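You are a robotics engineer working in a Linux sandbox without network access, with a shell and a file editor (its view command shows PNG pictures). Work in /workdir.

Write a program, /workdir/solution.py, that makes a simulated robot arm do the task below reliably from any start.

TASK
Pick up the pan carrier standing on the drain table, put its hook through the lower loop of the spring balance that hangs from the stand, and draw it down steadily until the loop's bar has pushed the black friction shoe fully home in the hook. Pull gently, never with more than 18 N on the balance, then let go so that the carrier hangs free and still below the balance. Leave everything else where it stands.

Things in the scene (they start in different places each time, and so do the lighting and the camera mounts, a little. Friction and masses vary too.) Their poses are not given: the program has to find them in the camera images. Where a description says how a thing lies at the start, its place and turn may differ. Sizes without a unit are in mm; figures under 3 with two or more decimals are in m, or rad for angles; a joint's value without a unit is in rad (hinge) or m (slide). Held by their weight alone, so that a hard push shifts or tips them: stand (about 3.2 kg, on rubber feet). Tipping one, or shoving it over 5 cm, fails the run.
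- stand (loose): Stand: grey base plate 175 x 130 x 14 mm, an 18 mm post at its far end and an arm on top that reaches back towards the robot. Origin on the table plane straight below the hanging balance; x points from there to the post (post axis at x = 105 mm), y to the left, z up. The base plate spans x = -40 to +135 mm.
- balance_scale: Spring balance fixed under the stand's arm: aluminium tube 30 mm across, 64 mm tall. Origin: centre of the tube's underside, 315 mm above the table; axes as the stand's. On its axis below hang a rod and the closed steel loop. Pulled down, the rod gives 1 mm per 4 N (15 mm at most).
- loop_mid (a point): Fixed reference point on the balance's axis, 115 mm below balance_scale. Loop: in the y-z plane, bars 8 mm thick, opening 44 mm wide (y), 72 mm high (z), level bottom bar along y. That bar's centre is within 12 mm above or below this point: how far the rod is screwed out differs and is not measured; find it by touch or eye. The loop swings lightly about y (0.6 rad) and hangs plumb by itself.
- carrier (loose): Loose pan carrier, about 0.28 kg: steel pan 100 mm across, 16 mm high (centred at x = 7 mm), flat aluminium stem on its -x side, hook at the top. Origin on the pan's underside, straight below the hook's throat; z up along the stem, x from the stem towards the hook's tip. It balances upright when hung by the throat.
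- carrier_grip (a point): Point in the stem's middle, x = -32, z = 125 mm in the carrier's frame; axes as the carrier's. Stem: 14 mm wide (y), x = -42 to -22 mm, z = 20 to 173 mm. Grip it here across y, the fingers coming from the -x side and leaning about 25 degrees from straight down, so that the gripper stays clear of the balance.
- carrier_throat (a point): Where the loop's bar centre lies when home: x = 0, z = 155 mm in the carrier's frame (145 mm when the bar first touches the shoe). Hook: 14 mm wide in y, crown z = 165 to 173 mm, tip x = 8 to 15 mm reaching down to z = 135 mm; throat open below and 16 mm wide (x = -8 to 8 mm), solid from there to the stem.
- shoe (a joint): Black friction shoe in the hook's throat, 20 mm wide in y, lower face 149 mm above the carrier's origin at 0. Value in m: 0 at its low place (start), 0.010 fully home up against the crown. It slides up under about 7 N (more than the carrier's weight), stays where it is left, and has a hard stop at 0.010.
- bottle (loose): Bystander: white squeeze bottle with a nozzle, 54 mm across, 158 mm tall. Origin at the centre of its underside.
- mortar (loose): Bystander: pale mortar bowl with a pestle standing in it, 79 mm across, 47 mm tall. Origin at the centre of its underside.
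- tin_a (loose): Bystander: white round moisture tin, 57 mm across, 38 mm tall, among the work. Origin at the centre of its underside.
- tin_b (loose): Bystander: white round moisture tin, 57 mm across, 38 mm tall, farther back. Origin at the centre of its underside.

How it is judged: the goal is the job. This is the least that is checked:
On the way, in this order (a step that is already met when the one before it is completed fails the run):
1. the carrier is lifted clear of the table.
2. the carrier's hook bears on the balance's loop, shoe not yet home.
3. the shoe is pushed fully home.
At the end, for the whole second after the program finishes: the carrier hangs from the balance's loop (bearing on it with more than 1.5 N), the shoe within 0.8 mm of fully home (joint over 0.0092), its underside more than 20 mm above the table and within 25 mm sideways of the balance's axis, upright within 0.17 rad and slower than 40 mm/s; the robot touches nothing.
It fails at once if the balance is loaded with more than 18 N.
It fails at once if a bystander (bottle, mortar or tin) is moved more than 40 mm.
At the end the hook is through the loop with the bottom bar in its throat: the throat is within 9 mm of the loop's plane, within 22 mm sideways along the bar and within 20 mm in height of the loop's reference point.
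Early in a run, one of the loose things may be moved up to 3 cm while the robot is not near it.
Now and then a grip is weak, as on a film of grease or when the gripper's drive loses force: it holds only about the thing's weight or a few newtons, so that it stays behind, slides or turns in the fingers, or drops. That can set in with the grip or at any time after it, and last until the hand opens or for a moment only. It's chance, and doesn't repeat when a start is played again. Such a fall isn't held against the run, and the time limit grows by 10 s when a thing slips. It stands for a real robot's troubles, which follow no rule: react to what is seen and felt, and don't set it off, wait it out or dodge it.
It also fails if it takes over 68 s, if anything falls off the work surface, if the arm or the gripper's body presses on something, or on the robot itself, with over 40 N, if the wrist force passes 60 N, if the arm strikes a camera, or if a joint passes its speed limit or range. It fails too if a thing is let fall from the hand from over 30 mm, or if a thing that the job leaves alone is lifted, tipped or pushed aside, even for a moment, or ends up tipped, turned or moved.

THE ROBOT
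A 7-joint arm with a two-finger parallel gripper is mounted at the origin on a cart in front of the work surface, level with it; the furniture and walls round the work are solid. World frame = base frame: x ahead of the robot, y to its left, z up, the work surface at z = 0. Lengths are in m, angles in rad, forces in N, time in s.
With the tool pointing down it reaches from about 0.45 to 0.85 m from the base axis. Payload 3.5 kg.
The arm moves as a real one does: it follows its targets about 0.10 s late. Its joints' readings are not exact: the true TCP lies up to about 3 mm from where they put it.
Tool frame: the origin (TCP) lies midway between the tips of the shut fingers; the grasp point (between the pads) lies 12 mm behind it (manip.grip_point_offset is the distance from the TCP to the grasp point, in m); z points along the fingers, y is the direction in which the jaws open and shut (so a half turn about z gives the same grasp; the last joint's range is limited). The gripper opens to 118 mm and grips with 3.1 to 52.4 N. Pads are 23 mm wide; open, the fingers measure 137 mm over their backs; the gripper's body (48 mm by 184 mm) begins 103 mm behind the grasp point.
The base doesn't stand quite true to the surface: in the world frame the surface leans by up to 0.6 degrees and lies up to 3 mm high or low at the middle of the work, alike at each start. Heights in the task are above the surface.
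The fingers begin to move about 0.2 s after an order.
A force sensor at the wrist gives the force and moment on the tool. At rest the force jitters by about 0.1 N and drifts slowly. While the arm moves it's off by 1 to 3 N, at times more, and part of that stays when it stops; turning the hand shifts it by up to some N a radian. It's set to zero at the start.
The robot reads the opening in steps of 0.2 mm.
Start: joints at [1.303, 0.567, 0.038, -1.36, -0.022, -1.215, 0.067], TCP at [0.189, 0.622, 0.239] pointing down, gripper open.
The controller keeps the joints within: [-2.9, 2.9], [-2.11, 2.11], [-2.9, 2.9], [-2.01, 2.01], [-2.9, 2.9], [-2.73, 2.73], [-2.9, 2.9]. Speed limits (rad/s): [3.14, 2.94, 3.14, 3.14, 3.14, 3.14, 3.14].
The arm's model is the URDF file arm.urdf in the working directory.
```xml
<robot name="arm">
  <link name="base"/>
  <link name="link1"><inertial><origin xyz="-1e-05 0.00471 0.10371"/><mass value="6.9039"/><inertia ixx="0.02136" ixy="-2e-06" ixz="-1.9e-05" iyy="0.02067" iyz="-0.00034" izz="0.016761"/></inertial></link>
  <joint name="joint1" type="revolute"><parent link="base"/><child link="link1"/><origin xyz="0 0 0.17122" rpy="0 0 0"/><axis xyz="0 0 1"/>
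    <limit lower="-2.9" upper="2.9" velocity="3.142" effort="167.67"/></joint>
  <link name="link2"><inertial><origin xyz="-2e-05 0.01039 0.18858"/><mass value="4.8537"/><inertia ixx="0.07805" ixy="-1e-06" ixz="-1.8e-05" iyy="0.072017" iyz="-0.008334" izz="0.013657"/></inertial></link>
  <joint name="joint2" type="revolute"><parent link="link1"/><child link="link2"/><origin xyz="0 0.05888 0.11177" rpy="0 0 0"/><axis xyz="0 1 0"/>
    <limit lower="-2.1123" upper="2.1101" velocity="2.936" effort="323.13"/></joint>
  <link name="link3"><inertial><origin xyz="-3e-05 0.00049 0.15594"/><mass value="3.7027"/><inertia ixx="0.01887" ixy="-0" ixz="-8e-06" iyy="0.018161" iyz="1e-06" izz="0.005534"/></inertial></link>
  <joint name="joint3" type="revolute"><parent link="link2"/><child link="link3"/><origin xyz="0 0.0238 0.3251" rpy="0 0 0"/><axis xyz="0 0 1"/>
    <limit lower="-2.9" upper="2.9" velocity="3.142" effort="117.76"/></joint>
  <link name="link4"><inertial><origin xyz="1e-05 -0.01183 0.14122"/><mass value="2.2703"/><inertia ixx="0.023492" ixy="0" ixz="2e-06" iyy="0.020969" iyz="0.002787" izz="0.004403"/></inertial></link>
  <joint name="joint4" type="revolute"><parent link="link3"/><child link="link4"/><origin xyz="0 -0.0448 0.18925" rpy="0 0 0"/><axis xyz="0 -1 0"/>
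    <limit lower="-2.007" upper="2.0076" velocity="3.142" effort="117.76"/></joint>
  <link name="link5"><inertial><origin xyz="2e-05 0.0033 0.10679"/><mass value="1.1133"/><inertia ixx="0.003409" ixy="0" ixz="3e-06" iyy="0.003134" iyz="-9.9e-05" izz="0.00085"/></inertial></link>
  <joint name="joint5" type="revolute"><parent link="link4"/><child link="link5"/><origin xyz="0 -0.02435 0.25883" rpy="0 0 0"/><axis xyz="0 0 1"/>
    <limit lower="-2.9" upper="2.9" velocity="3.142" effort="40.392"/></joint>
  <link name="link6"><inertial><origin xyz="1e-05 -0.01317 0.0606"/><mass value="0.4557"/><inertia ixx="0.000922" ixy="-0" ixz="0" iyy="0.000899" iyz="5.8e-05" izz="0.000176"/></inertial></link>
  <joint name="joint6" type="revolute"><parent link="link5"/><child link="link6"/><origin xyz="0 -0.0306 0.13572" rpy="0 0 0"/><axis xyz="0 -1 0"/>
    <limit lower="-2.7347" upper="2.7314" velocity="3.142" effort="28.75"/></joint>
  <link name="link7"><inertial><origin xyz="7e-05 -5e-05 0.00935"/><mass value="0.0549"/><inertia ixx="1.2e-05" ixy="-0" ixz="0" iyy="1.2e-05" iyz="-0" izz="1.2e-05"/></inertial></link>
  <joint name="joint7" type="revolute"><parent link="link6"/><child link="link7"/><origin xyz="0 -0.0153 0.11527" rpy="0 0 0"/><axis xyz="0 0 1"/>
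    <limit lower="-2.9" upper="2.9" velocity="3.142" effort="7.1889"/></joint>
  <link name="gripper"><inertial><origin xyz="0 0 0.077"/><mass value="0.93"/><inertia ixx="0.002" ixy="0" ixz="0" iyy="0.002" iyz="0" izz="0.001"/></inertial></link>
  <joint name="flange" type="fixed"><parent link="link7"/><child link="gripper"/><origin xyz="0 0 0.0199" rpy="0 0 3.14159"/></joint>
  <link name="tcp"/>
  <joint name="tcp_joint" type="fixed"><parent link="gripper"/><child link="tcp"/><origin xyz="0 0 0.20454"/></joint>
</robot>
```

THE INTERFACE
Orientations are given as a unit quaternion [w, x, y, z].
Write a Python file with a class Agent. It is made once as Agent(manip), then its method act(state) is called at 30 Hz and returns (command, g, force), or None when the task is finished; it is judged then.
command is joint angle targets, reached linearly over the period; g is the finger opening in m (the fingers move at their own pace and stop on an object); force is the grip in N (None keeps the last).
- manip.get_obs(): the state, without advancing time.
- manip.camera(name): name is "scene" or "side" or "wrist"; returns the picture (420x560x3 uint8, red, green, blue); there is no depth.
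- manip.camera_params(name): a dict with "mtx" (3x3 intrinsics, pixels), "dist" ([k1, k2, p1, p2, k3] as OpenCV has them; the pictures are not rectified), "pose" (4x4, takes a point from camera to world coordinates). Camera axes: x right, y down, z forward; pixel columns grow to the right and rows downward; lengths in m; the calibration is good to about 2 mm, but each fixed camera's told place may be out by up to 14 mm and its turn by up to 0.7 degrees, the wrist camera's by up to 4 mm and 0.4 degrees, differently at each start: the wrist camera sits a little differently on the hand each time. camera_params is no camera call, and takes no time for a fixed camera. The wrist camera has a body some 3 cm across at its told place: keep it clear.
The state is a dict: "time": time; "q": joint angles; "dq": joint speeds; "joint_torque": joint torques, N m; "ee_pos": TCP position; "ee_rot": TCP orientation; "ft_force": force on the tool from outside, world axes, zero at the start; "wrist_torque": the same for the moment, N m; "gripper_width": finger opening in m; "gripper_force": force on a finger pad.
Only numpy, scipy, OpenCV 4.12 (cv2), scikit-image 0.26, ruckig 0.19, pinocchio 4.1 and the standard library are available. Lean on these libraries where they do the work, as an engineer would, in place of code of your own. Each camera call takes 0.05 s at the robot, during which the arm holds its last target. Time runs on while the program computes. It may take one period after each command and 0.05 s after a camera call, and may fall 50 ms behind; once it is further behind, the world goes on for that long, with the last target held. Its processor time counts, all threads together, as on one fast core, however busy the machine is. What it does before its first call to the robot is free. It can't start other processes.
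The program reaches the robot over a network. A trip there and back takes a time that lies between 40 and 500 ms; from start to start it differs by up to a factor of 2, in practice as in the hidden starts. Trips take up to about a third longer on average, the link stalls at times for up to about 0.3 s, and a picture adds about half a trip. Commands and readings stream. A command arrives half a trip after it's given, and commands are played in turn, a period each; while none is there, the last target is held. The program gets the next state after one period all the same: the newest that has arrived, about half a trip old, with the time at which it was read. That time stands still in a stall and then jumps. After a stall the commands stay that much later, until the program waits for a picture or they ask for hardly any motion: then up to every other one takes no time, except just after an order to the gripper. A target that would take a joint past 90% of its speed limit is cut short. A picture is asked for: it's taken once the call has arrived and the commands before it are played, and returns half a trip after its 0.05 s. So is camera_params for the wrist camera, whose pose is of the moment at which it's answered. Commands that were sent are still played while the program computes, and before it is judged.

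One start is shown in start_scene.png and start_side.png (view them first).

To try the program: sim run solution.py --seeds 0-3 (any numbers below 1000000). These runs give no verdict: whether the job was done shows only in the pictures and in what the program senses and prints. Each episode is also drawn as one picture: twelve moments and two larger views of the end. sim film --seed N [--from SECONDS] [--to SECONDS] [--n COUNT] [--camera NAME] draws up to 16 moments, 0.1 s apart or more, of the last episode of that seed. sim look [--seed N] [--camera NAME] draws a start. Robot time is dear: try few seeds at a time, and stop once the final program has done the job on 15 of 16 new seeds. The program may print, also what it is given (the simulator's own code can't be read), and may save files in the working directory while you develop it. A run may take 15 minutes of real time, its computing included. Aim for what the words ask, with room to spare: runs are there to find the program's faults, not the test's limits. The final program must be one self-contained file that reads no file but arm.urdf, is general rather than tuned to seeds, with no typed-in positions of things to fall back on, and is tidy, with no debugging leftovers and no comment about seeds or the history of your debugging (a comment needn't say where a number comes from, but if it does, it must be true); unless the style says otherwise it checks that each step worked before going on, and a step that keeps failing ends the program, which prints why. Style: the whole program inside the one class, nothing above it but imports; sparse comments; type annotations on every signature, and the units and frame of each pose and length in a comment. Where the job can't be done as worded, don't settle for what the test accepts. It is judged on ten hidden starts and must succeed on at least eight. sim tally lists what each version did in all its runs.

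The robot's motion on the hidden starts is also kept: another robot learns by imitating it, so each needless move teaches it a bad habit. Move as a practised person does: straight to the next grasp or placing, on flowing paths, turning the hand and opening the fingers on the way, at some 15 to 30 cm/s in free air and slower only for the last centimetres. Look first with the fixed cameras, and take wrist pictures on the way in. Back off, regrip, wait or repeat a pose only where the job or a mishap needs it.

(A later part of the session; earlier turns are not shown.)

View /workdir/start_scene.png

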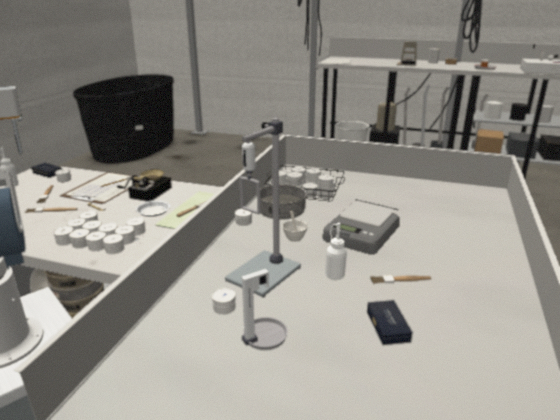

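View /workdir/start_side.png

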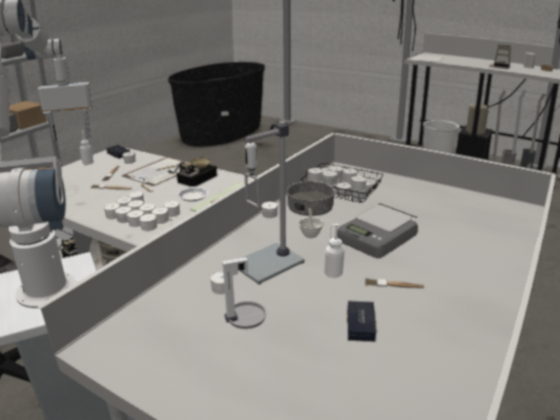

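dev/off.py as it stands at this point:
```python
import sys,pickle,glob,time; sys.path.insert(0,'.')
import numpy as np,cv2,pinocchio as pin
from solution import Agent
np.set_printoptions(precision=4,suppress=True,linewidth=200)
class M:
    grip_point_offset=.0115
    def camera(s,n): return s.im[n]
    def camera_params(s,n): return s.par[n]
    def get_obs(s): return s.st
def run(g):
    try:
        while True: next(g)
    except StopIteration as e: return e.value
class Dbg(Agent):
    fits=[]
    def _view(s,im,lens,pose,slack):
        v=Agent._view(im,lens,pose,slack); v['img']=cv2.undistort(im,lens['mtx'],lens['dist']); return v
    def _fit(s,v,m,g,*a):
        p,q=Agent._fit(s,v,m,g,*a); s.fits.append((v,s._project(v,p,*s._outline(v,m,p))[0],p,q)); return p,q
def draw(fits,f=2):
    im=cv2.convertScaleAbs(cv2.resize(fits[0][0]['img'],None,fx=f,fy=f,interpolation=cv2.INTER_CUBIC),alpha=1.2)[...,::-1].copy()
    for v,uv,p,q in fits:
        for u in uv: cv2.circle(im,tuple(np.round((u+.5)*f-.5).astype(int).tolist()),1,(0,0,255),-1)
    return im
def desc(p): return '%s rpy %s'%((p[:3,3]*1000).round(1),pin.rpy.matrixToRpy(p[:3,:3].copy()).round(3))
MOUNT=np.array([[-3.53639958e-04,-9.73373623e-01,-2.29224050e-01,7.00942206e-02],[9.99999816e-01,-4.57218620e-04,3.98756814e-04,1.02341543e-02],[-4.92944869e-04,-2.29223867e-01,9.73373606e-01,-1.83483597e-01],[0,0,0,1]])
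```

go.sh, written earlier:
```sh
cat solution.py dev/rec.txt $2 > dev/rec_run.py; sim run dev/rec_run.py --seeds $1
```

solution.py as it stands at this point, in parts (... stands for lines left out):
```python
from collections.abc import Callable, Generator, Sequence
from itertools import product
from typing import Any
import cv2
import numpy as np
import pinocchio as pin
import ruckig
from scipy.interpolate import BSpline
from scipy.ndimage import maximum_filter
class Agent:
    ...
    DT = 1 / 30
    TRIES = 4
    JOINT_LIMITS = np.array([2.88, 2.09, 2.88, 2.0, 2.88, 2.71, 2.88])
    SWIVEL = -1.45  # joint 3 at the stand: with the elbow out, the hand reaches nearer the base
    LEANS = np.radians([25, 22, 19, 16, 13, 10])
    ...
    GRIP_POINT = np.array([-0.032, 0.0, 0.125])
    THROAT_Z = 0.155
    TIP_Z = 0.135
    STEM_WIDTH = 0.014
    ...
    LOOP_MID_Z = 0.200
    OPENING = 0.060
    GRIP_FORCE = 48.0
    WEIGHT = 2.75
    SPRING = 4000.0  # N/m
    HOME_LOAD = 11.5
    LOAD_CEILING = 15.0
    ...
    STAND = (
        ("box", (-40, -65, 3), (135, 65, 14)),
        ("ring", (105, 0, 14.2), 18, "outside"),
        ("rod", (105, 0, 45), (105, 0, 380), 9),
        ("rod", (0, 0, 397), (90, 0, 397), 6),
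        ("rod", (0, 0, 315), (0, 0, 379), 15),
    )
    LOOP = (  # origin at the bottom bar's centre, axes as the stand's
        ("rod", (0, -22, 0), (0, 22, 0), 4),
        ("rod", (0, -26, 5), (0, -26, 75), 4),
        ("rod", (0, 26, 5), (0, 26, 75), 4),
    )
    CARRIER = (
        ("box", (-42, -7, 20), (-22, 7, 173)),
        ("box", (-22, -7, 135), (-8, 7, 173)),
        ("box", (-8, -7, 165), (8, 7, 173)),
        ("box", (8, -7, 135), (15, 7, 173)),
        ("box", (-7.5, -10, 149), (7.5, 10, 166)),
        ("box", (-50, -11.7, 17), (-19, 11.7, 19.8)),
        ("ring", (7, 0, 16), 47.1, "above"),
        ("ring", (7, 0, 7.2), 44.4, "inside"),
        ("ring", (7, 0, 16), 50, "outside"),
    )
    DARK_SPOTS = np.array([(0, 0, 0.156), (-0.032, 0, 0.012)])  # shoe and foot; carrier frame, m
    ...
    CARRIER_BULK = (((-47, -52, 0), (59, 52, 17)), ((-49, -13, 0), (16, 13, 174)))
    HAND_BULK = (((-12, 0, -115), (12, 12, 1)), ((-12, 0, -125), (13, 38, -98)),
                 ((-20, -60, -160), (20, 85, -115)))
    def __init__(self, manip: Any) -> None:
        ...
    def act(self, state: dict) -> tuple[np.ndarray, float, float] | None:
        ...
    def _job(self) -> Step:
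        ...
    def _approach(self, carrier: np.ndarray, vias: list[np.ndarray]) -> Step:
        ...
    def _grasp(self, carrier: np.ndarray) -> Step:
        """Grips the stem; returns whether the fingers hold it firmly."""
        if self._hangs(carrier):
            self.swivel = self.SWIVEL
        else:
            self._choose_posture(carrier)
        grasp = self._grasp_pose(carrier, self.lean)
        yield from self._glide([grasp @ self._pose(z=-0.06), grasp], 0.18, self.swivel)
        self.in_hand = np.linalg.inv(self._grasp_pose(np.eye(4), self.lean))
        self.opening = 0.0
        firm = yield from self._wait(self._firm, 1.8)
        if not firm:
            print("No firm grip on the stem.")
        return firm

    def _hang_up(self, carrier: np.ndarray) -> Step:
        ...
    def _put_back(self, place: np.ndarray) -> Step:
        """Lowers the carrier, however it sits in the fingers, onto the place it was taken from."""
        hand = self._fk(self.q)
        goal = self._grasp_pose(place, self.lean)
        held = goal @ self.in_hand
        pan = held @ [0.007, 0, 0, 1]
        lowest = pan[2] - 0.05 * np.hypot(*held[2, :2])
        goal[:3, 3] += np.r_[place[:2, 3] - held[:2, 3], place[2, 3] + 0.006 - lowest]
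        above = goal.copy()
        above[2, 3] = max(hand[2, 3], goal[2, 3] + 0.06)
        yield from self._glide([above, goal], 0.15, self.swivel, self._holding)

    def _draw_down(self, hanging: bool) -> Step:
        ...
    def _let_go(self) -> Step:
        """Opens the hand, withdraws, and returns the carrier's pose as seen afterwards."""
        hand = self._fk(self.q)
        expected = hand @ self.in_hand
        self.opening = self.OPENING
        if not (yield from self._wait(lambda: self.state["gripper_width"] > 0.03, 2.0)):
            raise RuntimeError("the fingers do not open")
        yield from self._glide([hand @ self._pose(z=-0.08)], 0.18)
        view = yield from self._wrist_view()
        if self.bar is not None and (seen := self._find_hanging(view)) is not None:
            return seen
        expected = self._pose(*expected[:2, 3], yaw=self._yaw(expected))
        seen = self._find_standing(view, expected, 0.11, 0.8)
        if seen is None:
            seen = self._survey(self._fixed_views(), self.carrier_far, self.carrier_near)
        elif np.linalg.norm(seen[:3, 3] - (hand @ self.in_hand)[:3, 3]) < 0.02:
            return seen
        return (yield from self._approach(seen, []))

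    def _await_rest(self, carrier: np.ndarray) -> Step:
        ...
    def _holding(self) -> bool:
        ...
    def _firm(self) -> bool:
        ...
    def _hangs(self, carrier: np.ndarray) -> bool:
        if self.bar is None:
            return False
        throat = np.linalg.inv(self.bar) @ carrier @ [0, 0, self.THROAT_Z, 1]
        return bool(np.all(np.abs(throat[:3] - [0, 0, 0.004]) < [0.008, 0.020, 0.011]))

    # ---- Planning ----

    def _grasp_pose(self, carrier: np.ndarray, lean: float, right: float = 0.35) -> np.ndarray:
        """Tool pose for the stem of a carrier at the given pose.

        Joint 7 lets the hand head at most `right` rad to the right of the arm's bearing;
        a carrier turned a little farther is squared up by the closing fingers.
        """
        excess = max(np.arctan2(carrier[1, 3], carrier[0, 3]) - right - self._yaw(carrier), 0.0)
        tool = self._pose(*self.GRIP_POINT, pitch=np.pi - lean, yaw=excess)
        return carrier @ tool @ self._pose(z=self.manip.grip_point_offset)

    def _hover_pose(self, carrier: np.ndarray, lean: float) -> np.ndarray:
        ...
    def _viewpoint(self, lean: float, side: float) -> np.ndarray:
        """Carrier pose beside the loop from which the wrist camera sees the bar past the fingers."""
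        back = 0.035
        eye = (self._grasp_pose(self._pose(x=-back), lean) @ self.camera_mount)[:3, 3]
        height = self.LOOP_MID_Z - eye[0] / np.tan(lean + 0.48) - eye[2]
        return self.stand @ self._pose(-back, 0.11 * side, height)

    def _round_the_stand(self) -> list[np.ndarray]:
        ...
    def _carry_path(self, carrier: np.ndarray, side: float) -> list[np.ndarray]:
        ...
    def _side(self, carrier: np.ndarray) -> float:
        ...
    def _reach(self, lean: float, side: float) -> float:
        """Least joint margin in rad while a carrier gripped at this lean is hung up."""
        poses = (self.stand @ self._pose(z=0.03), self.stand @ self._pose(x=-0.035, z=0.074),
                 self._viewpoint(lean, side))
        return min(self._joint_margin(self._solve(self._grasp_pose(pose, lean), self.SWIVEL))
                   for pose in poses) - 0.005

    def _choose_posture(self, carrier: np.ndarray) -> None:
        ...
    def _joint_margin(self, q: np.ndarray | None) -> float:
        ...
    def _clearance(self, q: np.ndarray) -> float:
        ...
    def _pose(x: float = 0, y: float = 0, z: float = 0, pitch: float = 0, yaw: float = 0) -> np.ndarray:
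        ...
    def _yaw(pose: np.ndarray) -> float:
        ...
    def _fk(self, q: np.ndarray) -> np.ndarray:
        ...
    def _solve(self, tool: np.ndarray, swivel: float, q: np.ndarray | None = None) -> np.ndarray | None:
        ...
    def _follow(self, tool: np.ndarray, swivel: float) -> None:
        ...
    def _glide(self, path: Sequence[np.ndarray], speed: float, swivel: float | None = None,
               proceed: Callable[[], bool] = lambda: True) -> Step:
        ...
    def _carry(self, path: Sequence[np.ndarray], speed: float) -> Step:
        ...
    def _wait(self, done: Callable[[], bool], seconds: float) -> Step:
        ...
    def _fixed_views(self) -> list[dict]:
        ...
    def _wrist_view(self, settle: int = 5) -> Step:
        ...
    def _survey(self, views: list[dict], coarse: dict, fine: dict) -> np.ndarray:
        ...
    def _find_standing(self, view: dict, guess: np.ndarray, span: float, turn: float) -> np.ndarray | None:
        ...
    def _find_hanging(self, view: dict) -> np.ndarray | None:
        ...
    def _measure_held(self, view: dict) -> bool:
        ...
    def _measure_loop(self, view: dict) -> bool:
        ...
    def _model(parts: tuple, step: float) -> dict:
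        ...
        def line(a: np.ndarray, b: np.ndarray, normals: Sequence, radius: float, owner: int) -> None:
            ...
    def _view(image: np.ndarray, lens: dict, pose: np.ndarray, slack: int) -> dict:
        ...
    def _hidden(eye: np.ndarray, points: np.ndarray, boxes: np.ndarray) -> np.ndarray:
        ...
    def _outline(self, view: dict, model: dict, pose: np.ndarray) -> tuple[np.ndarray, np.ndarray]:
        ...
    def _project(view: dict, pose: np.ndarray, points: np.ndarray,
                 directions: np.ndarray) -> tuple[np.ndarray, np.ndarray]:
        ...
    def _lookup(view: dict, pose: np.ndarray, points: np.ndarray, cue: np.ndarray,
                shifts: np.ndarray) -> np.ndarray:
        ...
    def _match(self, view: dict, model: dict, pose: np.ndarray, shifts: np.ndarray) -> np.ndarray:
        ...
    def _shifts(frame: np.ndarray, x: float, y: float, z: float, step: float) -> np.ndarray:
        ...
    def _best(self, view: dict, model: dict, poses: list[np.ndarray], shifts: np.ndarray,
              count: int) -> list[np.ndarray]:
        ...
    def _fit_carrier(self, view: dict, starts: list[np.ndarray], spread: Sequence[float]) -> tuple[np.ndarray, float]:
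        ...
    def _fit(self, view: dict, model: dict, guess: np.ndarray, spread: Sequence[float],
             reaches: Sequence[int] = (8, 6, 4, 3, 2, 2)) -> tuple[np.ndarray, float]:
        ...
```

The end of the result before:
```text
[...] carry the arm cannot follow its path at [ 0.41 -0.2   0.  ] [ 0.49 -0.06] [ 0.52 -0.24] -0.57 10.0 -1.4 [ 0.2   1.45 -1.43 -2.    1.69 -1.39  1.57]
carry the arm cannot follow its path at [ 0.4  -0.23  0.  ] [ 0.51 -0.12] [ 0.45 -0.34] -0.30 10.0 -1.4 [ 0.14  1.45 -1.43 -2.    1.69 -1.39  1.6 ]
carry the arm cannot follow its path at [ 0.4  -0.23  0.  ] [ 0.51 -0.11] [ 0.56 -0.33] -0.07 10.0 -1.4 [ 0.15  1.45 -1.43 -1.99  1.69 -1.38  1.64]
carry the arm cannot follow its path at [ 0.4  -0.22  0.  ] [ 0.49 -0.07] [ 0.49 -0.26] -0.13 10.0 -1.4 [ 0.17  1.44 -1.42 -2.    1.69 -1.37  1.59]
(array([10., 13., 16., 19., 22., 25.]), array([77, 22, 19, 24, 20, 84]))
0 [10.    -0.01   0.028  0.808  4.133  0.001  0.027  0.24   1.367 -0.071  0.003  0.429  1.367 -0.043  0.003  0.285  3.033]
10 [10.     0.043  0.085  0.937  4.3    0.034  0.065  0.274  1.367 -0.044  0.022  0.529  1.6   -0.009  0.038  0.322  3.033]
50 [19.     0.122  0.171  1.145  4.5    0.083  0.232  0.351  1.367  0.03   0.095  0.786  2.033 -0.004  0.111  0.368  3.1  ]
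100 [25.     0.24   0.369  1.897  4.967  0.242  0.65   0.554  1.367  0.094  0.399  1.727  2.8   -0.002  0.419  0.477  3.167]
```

```bash
cd /workdir; python - <<'E'
s=open('solution.py').read()
def rep(a,b):
    global s
    assert a in s,a; s=s.replace(a,b)
rep('''    def _grasp_pose(''','''    def _grip(self, lean: float, yaw: float = 0.0) -> np.ndarray:
        """Pose of the gripping tool in the carrier's frame."""
        return self._pose(*self.GRIP_POINT, np.pi - lean, yaw) @ self._pose(z=self.manip.grip_point_offset)

    def _grasp_pose(''')
rep('''        excess = max(np.arctan2(carrier[1, 3], carrier[0, 3]) - right - self._yaw(carrier), 0.0)
        tool = self._pose(*self.GRIP_POINT, pitch=np.pi - lean, yaw=excess)
        return carrier @ tool @ self._pose(z=self.manip.grip_point_offset)
''','''        excess = np.arctan2(carrier[1, 3], carrier[0, 3]) - right - self._yaw(carrier)
        return carrier @ self._grip(lean, max(excess, 0.0))
''')
rep("np.linalg.inv(self._grasp_pose(np.eye(4), self.lean))","np.linalg.inv(self._grip(self.lean))")
rep('''        eye = (self._grasp_pose(self._pose(x=-back), lean) @ self.camera_mount)[:3, 3]
        height = self.LOOP_MID_Z - eye[0] / np.tan(lean + 0.48) - eye[2]
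''','''        eye = (self._grip(lean) @ self.camera_mount)[:3, 3]
        height = self.LOOP_MID_Z + (back - eye[0]) / np.tan(lean + 0.49) - eye[2]
''')
rep("self._solve(self._grasp_pose(pose, lean), self.SWIVEL))\n                   for pose in poses) - 0.005","self._solve(pose @ self._grip(lean), self.SWIVEL))\n                   for pose in poses) - 0.005")
open('solution.py','w').write(s)
E
export OMP_NUM_THREADS=1; python dev/kin.py | grep -v tight
mk(){ cat > dev/slip_$1.txt <<E

_Rec = Agent
class Agent(_Rec):
    phase = ''; n = 0; done = False; on = False
    def _carry(s, p, v):
        s.phase = 'carry' if v > .2 else 'thread'; s.n = 0; return (yield from _Rec._carry(s, p, v))
    def _draw_down(s, h):
        s.phase = 'pull'; s.n = 0; return (yield from _Rec._draw_down(s, h))
    def act(s, st):
        if s.on and st['gripper_width'] < .018: st = dict(st, gripper_force=48.)
        r = _Rec.act(s, st); s.n += 1
        if r is None: return r
        if not s.done and s.phase == '$2' and s.n >= $3: s.on = s.done = True; s.k = 0; print('EMULATED', st['time'])
        if s.on:
            s.k += 1
            if r[1] > .03 or s.k > $4: s.on = False
            else: return r[0], $5, 3.1
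        return r
E
}
mk a carry 0 9999 0.0; mk b carry 32 14 0.0155; mk c pull 0 9999 0.0
mv data/r_* data/old; bash dev/go.sh 8 dev/slip_a.txt; bash dev/go.sh 9 dev/slip_b.txt; bash dev/go.sh 10 dev/slip_c.txt
```

```text
(array([10., 13., 16., 19., 22., 25.]), array([ 70,  25,  31,  31,  33, 110]))
0 [10.    -0.01   0.028  0.807  4.067 -0.006  0.022  0.237  1.367 -0.006  0.022  0.311  1.4   -0.009  0.047  0.265  2.3  ]
10 [10.     0.043  0.071  0.936  4.297  0.039  0.055  0.288  1.367  0.04   0.059  0.459  1.633 -0.006  0.087  0.282  2.3  ]
50 [19.     0.118  0.151  1.151  4.5    0.082  0.215  0.368  1.367  0.062  0.171  0.585  2.067 -0.004  0.131  0.324  2.333]
100 [25.     0.24   0.369  1.967  4.933  0.242  0.561  0.554  1.367  0.072  0.437  1.509  2.867 -0.002  0.456  0.394  2.4  ]
seed 8: ran (15.67 s, 0.68 s of it while the program computed)
  peaks (forces smoothed over 0.04 s; joint_speed as a share of its limit): {'wrist_N': 4.06, 'joint_speed': 0.34}
  printed:
    posture 10.0 -1.0 stand [ 0.536 -0.112] carrier [ 0.602 -0.299] -0.59
    6.0 carrier [ 616.2 -282.3   -1.1] [ 0.001 -0.005 -0.693] q=0.83 
    posture 10.0 -1.0 stand [ 0.536 -0.112] carrier [ 0.616 -0.282] -0.69
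    EMULATED 8.125
    10.6 carrier [ 492.8 -221.4  130. ] [ 0.003 -0.002 -0.083] q=0.31 
    10.6 carrier [ 451.2 -217.4  124.6] [ 0.006  0.317 -0.074] q=0.76 
    The carrier has slipped in the fingers: setting it down.
    Stopped: the arm cannot follow its path at [ 0.622 -0.287  0.163]
    data/r_1799218151153.pkl
seed 8 drawn, picture: /workdir/pics/film_25_8.png
1 run
seed 9: ran (29.02 s, 1.35 s of it while the program computed)
  peaks (forces smoothed over 0.04 s; joint_speed as a share of its limit): {'wrist_N': 8.97, 'joint_speed': 0.31}
  printed:
    posture 25.0 -1.2 stand [ 0.582 -0.066] carrier [ 0.656 -0.217] 0.22
    5.5 carrier [ 651.1 -202.4    0.9] [0.    0.005 0.2  ] q=0.84 
    posture 25.0 -1.2 stand [ 0.582 -0.066] carrier [ 0.651 -0.202] 0.2
    EMULATED 8.6333
    The carrier has left the fingers.
    11.7 carrier [ 500.7 -221.5   -3. ] [-0.002  0.003 -0.051] q=0.87 
    posture 22.0 -1.4 stand [ 0.582 -0.066] carrier [ 0.501 -0.221] -0.05
    13.4 carrier [ 501.  -221.3   -0.2] [ 0.001  0.005 -0.07 ] q=0.82 
    posture 22.0 -1.4 stand [ 0.582 -0.066] carrier [ 0.501 -0.221] -0.07
    17.4 carrier [ 583.9 -180.2  106. ] [-0.001  0.002  0.315] q=0.84 
    17.4 carrier [ 584.1 -180.1  105.6] [-0.001  0.004  0.316] q=0.84 
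    17.4 stand [591.4 -74.8  -4.2] [-0.001  0.001  0.308] q=0.92 
    27.0 carrier [588.1 -76.1  54.1] [0.002 0.02  0.3  ] q=0.84 throat-bar [-0.6 -0.3  4.1]
    27.2 carrier [588.8 -75.6  54. ] [0.003 0.017 0.3  ] q=0.84 throat-bar [-0.2 -0.2  4. ]
    27.6 carrier [589.2 -75.9  53.9] [0.001 0.016 0.301] q=0.83 throat-bar [-0.1 -0.3  3.9]
    Done: the carrier hangs from the loop with its shoe home.
    data/r_1799218170769.pkl
seed 9 drawn, picture: /workdir/pics/film_26_9.png
1 run
seed 10: ran (35.13 s, 1.91 s of it while the program computed)
  peaks (forces smoothed over 0.04 s; joint_speed as a share of its limit): {'wrist_N': 7.92, 'joint_speed': 0.42}
  printed:
    posture 19.0 -1.4 stand [ 0.564 -0.073] carrier [ 0.496 -0.275] -0.26
    5.7 carrier [ 491.7 -299.4   -2.2] [-0.003 -0.    -0.215] q=0.74 
    posture 19.0 -1.4 stand [ 0.564 -0.073] carrier [ 0.492 -0.299] -0.21
    10.0 carrier [ 500.8 -172.7  112.1] [ 0.002  0.002 -0.259] q=0.77 
    10.0 carrier [ 500.7 -172.7  112. ] [ 0.002  0.003 -0.259] q=0.78 
    10.0 stand [547.6 -87.7  -4.9] [-0.004 -0.001 -0.264] q=0.88 
    EMULATED 12.1583
    The pull slipped: 9.7 N after 41 of 31 mm.
    23.7 carrier [545.9 -88.3  42.5] [-0.003 -0.025 -0.275] q=0.80 throat-bar [-5.  -2.  -2.1]
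    31.1 carrier [547.3 -93.   42.5] [-0.001 -0.029 -0.285] q=0.80 throat-bar [-3.2 -6.5 -2.2]
    31.4 carrier [549.  -93.3  42.4] [ 0.    -0.036 -0.284] q=0.82 throat-bar [-2.5 -6.5 -2.3]
    31.7 carrier [543.1 -91.9  42.5] [-0.001 -0.011 -0.284] q=0.79 throat-bar [-4.6 -6.5 -2.1]
    32.1 carrier [547.4 -93.2  42.6] [-0.002 -0.031 -0.285] q=0.81 throat-bar [-3.2 -6.5 -2.1]
    32.4 carrier [548.3 -93.4  42.6] [-0.002 -0.035 -0.285] q=0.81 throat-bar [-3.  -6.5 -2.1]
    32.7 carrier [543.1 -91.9  42.6] [-0.001 -0.011 -0.284] q=0.79 throat-bar [-4.7 -6.5 -2.1]
    33.0 carrier [547.3 -93.   42.4] [-0.001 -0.03  -0.285] q=0.80 throat-bar [-3.3 -6.5 -2.3]
    33.3 carrier [548.2 -93.3  42.4] [-0.001 -0.033 -0.285] q=0.81 throat-bar [-2.8 -6.5 -2.3]
    33.6 carrier [543.6 -92.   42.6] [-0.001 -0.014 -0.284] q=0.80 throat-bar [-4.6 -6.5 -2. ]
    Done: the carrier hangs from the loop with its shoe home.
    data/r_1799218205013.pkl
seed 10 drawn, picture: /workdir/pics/film_27_10.png
1 run
```

```bash
cd /workdir; python - <<'E'
s=open('solution.py').read()
def rep(a,b):
    global s
    assert a in s,a; s=s.replace(a,b)
i=s.index("        hand = self._fk(self.q)\n        goal = self._grasp_pose(place"); j=s.index("    def _draw_down")
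s=s[:i]+'''        hand, goal = self._fk(self.q), self._grasp_pose(place, self.lean, 0.05)
        held = goal @ self.in_hand
        lowest = (held @ [0.007, 0, 0, 1])[2] - 0.05 * np.hypot(*held[2, :2])
        goal[:3, 3] += np.r_[place[:2, 3] - held[:2, 3], place[2, 3] + 0.006 - lowest]
        above = goal.copy()
        above[2, 3] = max(hand[2, 3], goal[2, 3] + 0.06)
        yield from self._glide([above, goal], 0.15, min(self.swivel, -1.2), self._holding)

'''+s[j:]
open('solution.py','w').write(s)
s=open('dev/kin.py').read()
s=s.replace("        r4=track","        q0=A.q.copy(); H=A.in_hand; pv=A._pose(*A.GRIP_POINT); A.in_hand=H@pv@A._pose(pitch=.32)@np.linalg.inv(pv)@A._pose(z=-rng.uniform(0,.04)); st='back'; r5=track(A._put_back(C)); A.q=q0; A.in_hand=H; st='thread'\n        if r5[0]<0: print('back clearance',r5[0],r2[0],l)\n        r4=track")
open('dev/kin.py','w').write(s)
E
export OMP_NUM_THREADS=1; python dev/kin.py | grep -v tight
```

```text
(array([10., 13., 16., 19., 22., 25.]), array([ 57,  33,  20,  36,  39, 115]))
0 [10.    -0.01   0.028  0.817  4.033 -0.008  0.019  0.237  1.333 -0.008  0.019  0.339  1.433 -0.009  0.048  0.265  2.3  ]
10 [10.     0.044  0.074  0.937  4.3    0.038  0.052  0.291  1.367  0.038  0.059  0.445  1.667 -0.006  0.088  0.292  2.3  ]
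50 [22.     0.122  0.151  1.159  4.5    0.08   0.2    0.366  1.367  0.066  0.166  0.59   2.067 -0.004  0.131  0.325  2.3  ]
100 [25.     0.233  0.366  2.326  5.     0.235  0.621  0.547  1.367  0.071  0.446  1.428  2.833 -0.002  0.447  0.389  2.4  ]
```

```bash
cd /workdir; export OMP_NUM_THREADS=1; cat > dev/kin2.py <<'E'
import sys; sys.path.insert(0,'dev')
from off import *
np.set_printoptions(precision=2)
A=Agent(M()); A.camera_mount=MOUNT
rng=np.random.default_rng(2); cases=[]
while len(cases)<400:
    r=rng.uniform(.47,.71); a=rng.uniform(-.38,-.06); S=A._pose(r*np.cos(a),r*np.sin(a),yaw=a+rng.uniform(-.3,.45))
    r=rng.uniform(.50,.73); a=rng.uniform(-.88,-.28); C=A._pose(r*np.cos(a),r*np.sin(a),yaw=a+rng.uniform(-.55,.6))
    if (np.linalg.inv(S)@C)[1,3]>-.15: continue
    A.stand=S; A._choose_posture(C); cases.append((S,C,A.lean,A.swivel))
for z,rmin,up in ((.42,.31,.18),(.40,.33,.15),(.38,.33,.15),(.42,.35,.15)):
    o=[];bad=0
    for S,C,L,sw in cases:
        A.stand=S; A.q=np.array([1.303,0.567,0.038,-1.36,-0.022,-1.215,0.067]); H=A._hover_pose(C,L)
        r=np.clip(np.hypot(*S[:2,3])-.2,rmin,.45); b=np.arctan2(S[1,3],S[0,3])+.3
        try: qs=np.array([A.q.copy() for _ in A._glide([A._pose(r*np.cos(b),r*np.sin(b),z),H@A._pose(z=-up),H],.3,sw)])
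        except RuntimeError: bad+=1; continue
        v=abs(np.diff(qs,axis=0))*30; o.append((v.max(),min(A._clearance(q) for q in qs[40::3]),min(A._clearance(q) for q in qs[40:-35:3]),min(A._joint_margin(q) for q in qs)))
        if v.max()>2: print('   ',v.max(0),S[:2,3],C[:2,3],L,sw)
    print(z,rmin,up,bad,np.percentile(o,[0,2,10,90,99,100],axis=0).T.round(3).tolist())
E
python dev/kin2.py
```

```text
    [0.62 1.75 0.86 0.37 2.28 0.75 1.07] [ 0.6  -0.11] [ 0.44 -0.3 ] 0.3839724354387525 -1.6
0.42 0.31 0.18 0 [[0.794, 0.85, 0.948, 1.564, 1.875, 2.277], [-0.017, 0.012, 0.041, 0.199, 0.237, 0.244], [-0.008, 0.024, 0.054, 0.2, 0.237, 0.244], [0.022, 0.044, 0.076, 0.274, 0.339, 0.362]]
    [0.68 1.75 0.87 0.38 2.28 0.66 1.09] [ 0.6  -0.11] [ 0.44 -0.3 ] 0.3839724354387525 -1.6
0.4 0.33 0.15 0 [[0.809, 0.862, 0.962, 1.563, 1.896, 2.278], [-0.029, 0.005, 0.029, 0.189, 0.228, 0.236], [-0.029, 0.01, 0.039, 0.19, 0.228, 0.236], [0.022, 0.044, 0.076, 0.258, 0.316, 0.337]]
    [0.69 1.75 0.88 0.4  2.28 0.66 1.1 ] [ 0.6  -0.11] [ 0.44 -0.3 ] 0.3839724354387525 -1.6
0.38 0.33 0.15 0 [[0.812, 0.864, 0.966, 1.563, 1.9, 2.281], [-0.03, 0.005, 0.028, 0.183, 0.223, 0.231], [-0.03, 0.008, 0.039, 0.186, 0.224, 0.231], [0.022, 0.044, 0.067, 0.246, 0.297, 0.316]]
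    [0.68 1.75 0.87 0.37 2.27 0.69 1.08] [ 0.6  -0.11] [ 0.44 -0.3 ] 0.3839724354387525 -1.6
0.42 0.35 0.15 0 [[0.801, 0.847, 0.946, 1.562, 1.89, 2.273], [-0.027, 0.001, 0.022, 0.194, 0.233, 0.241], [-0.027, 0.003, 0.03, 0.194, 0.233, 0.241], [0.022, 0.044, 0.076, 0.27, 0.335, 0.359]]
```

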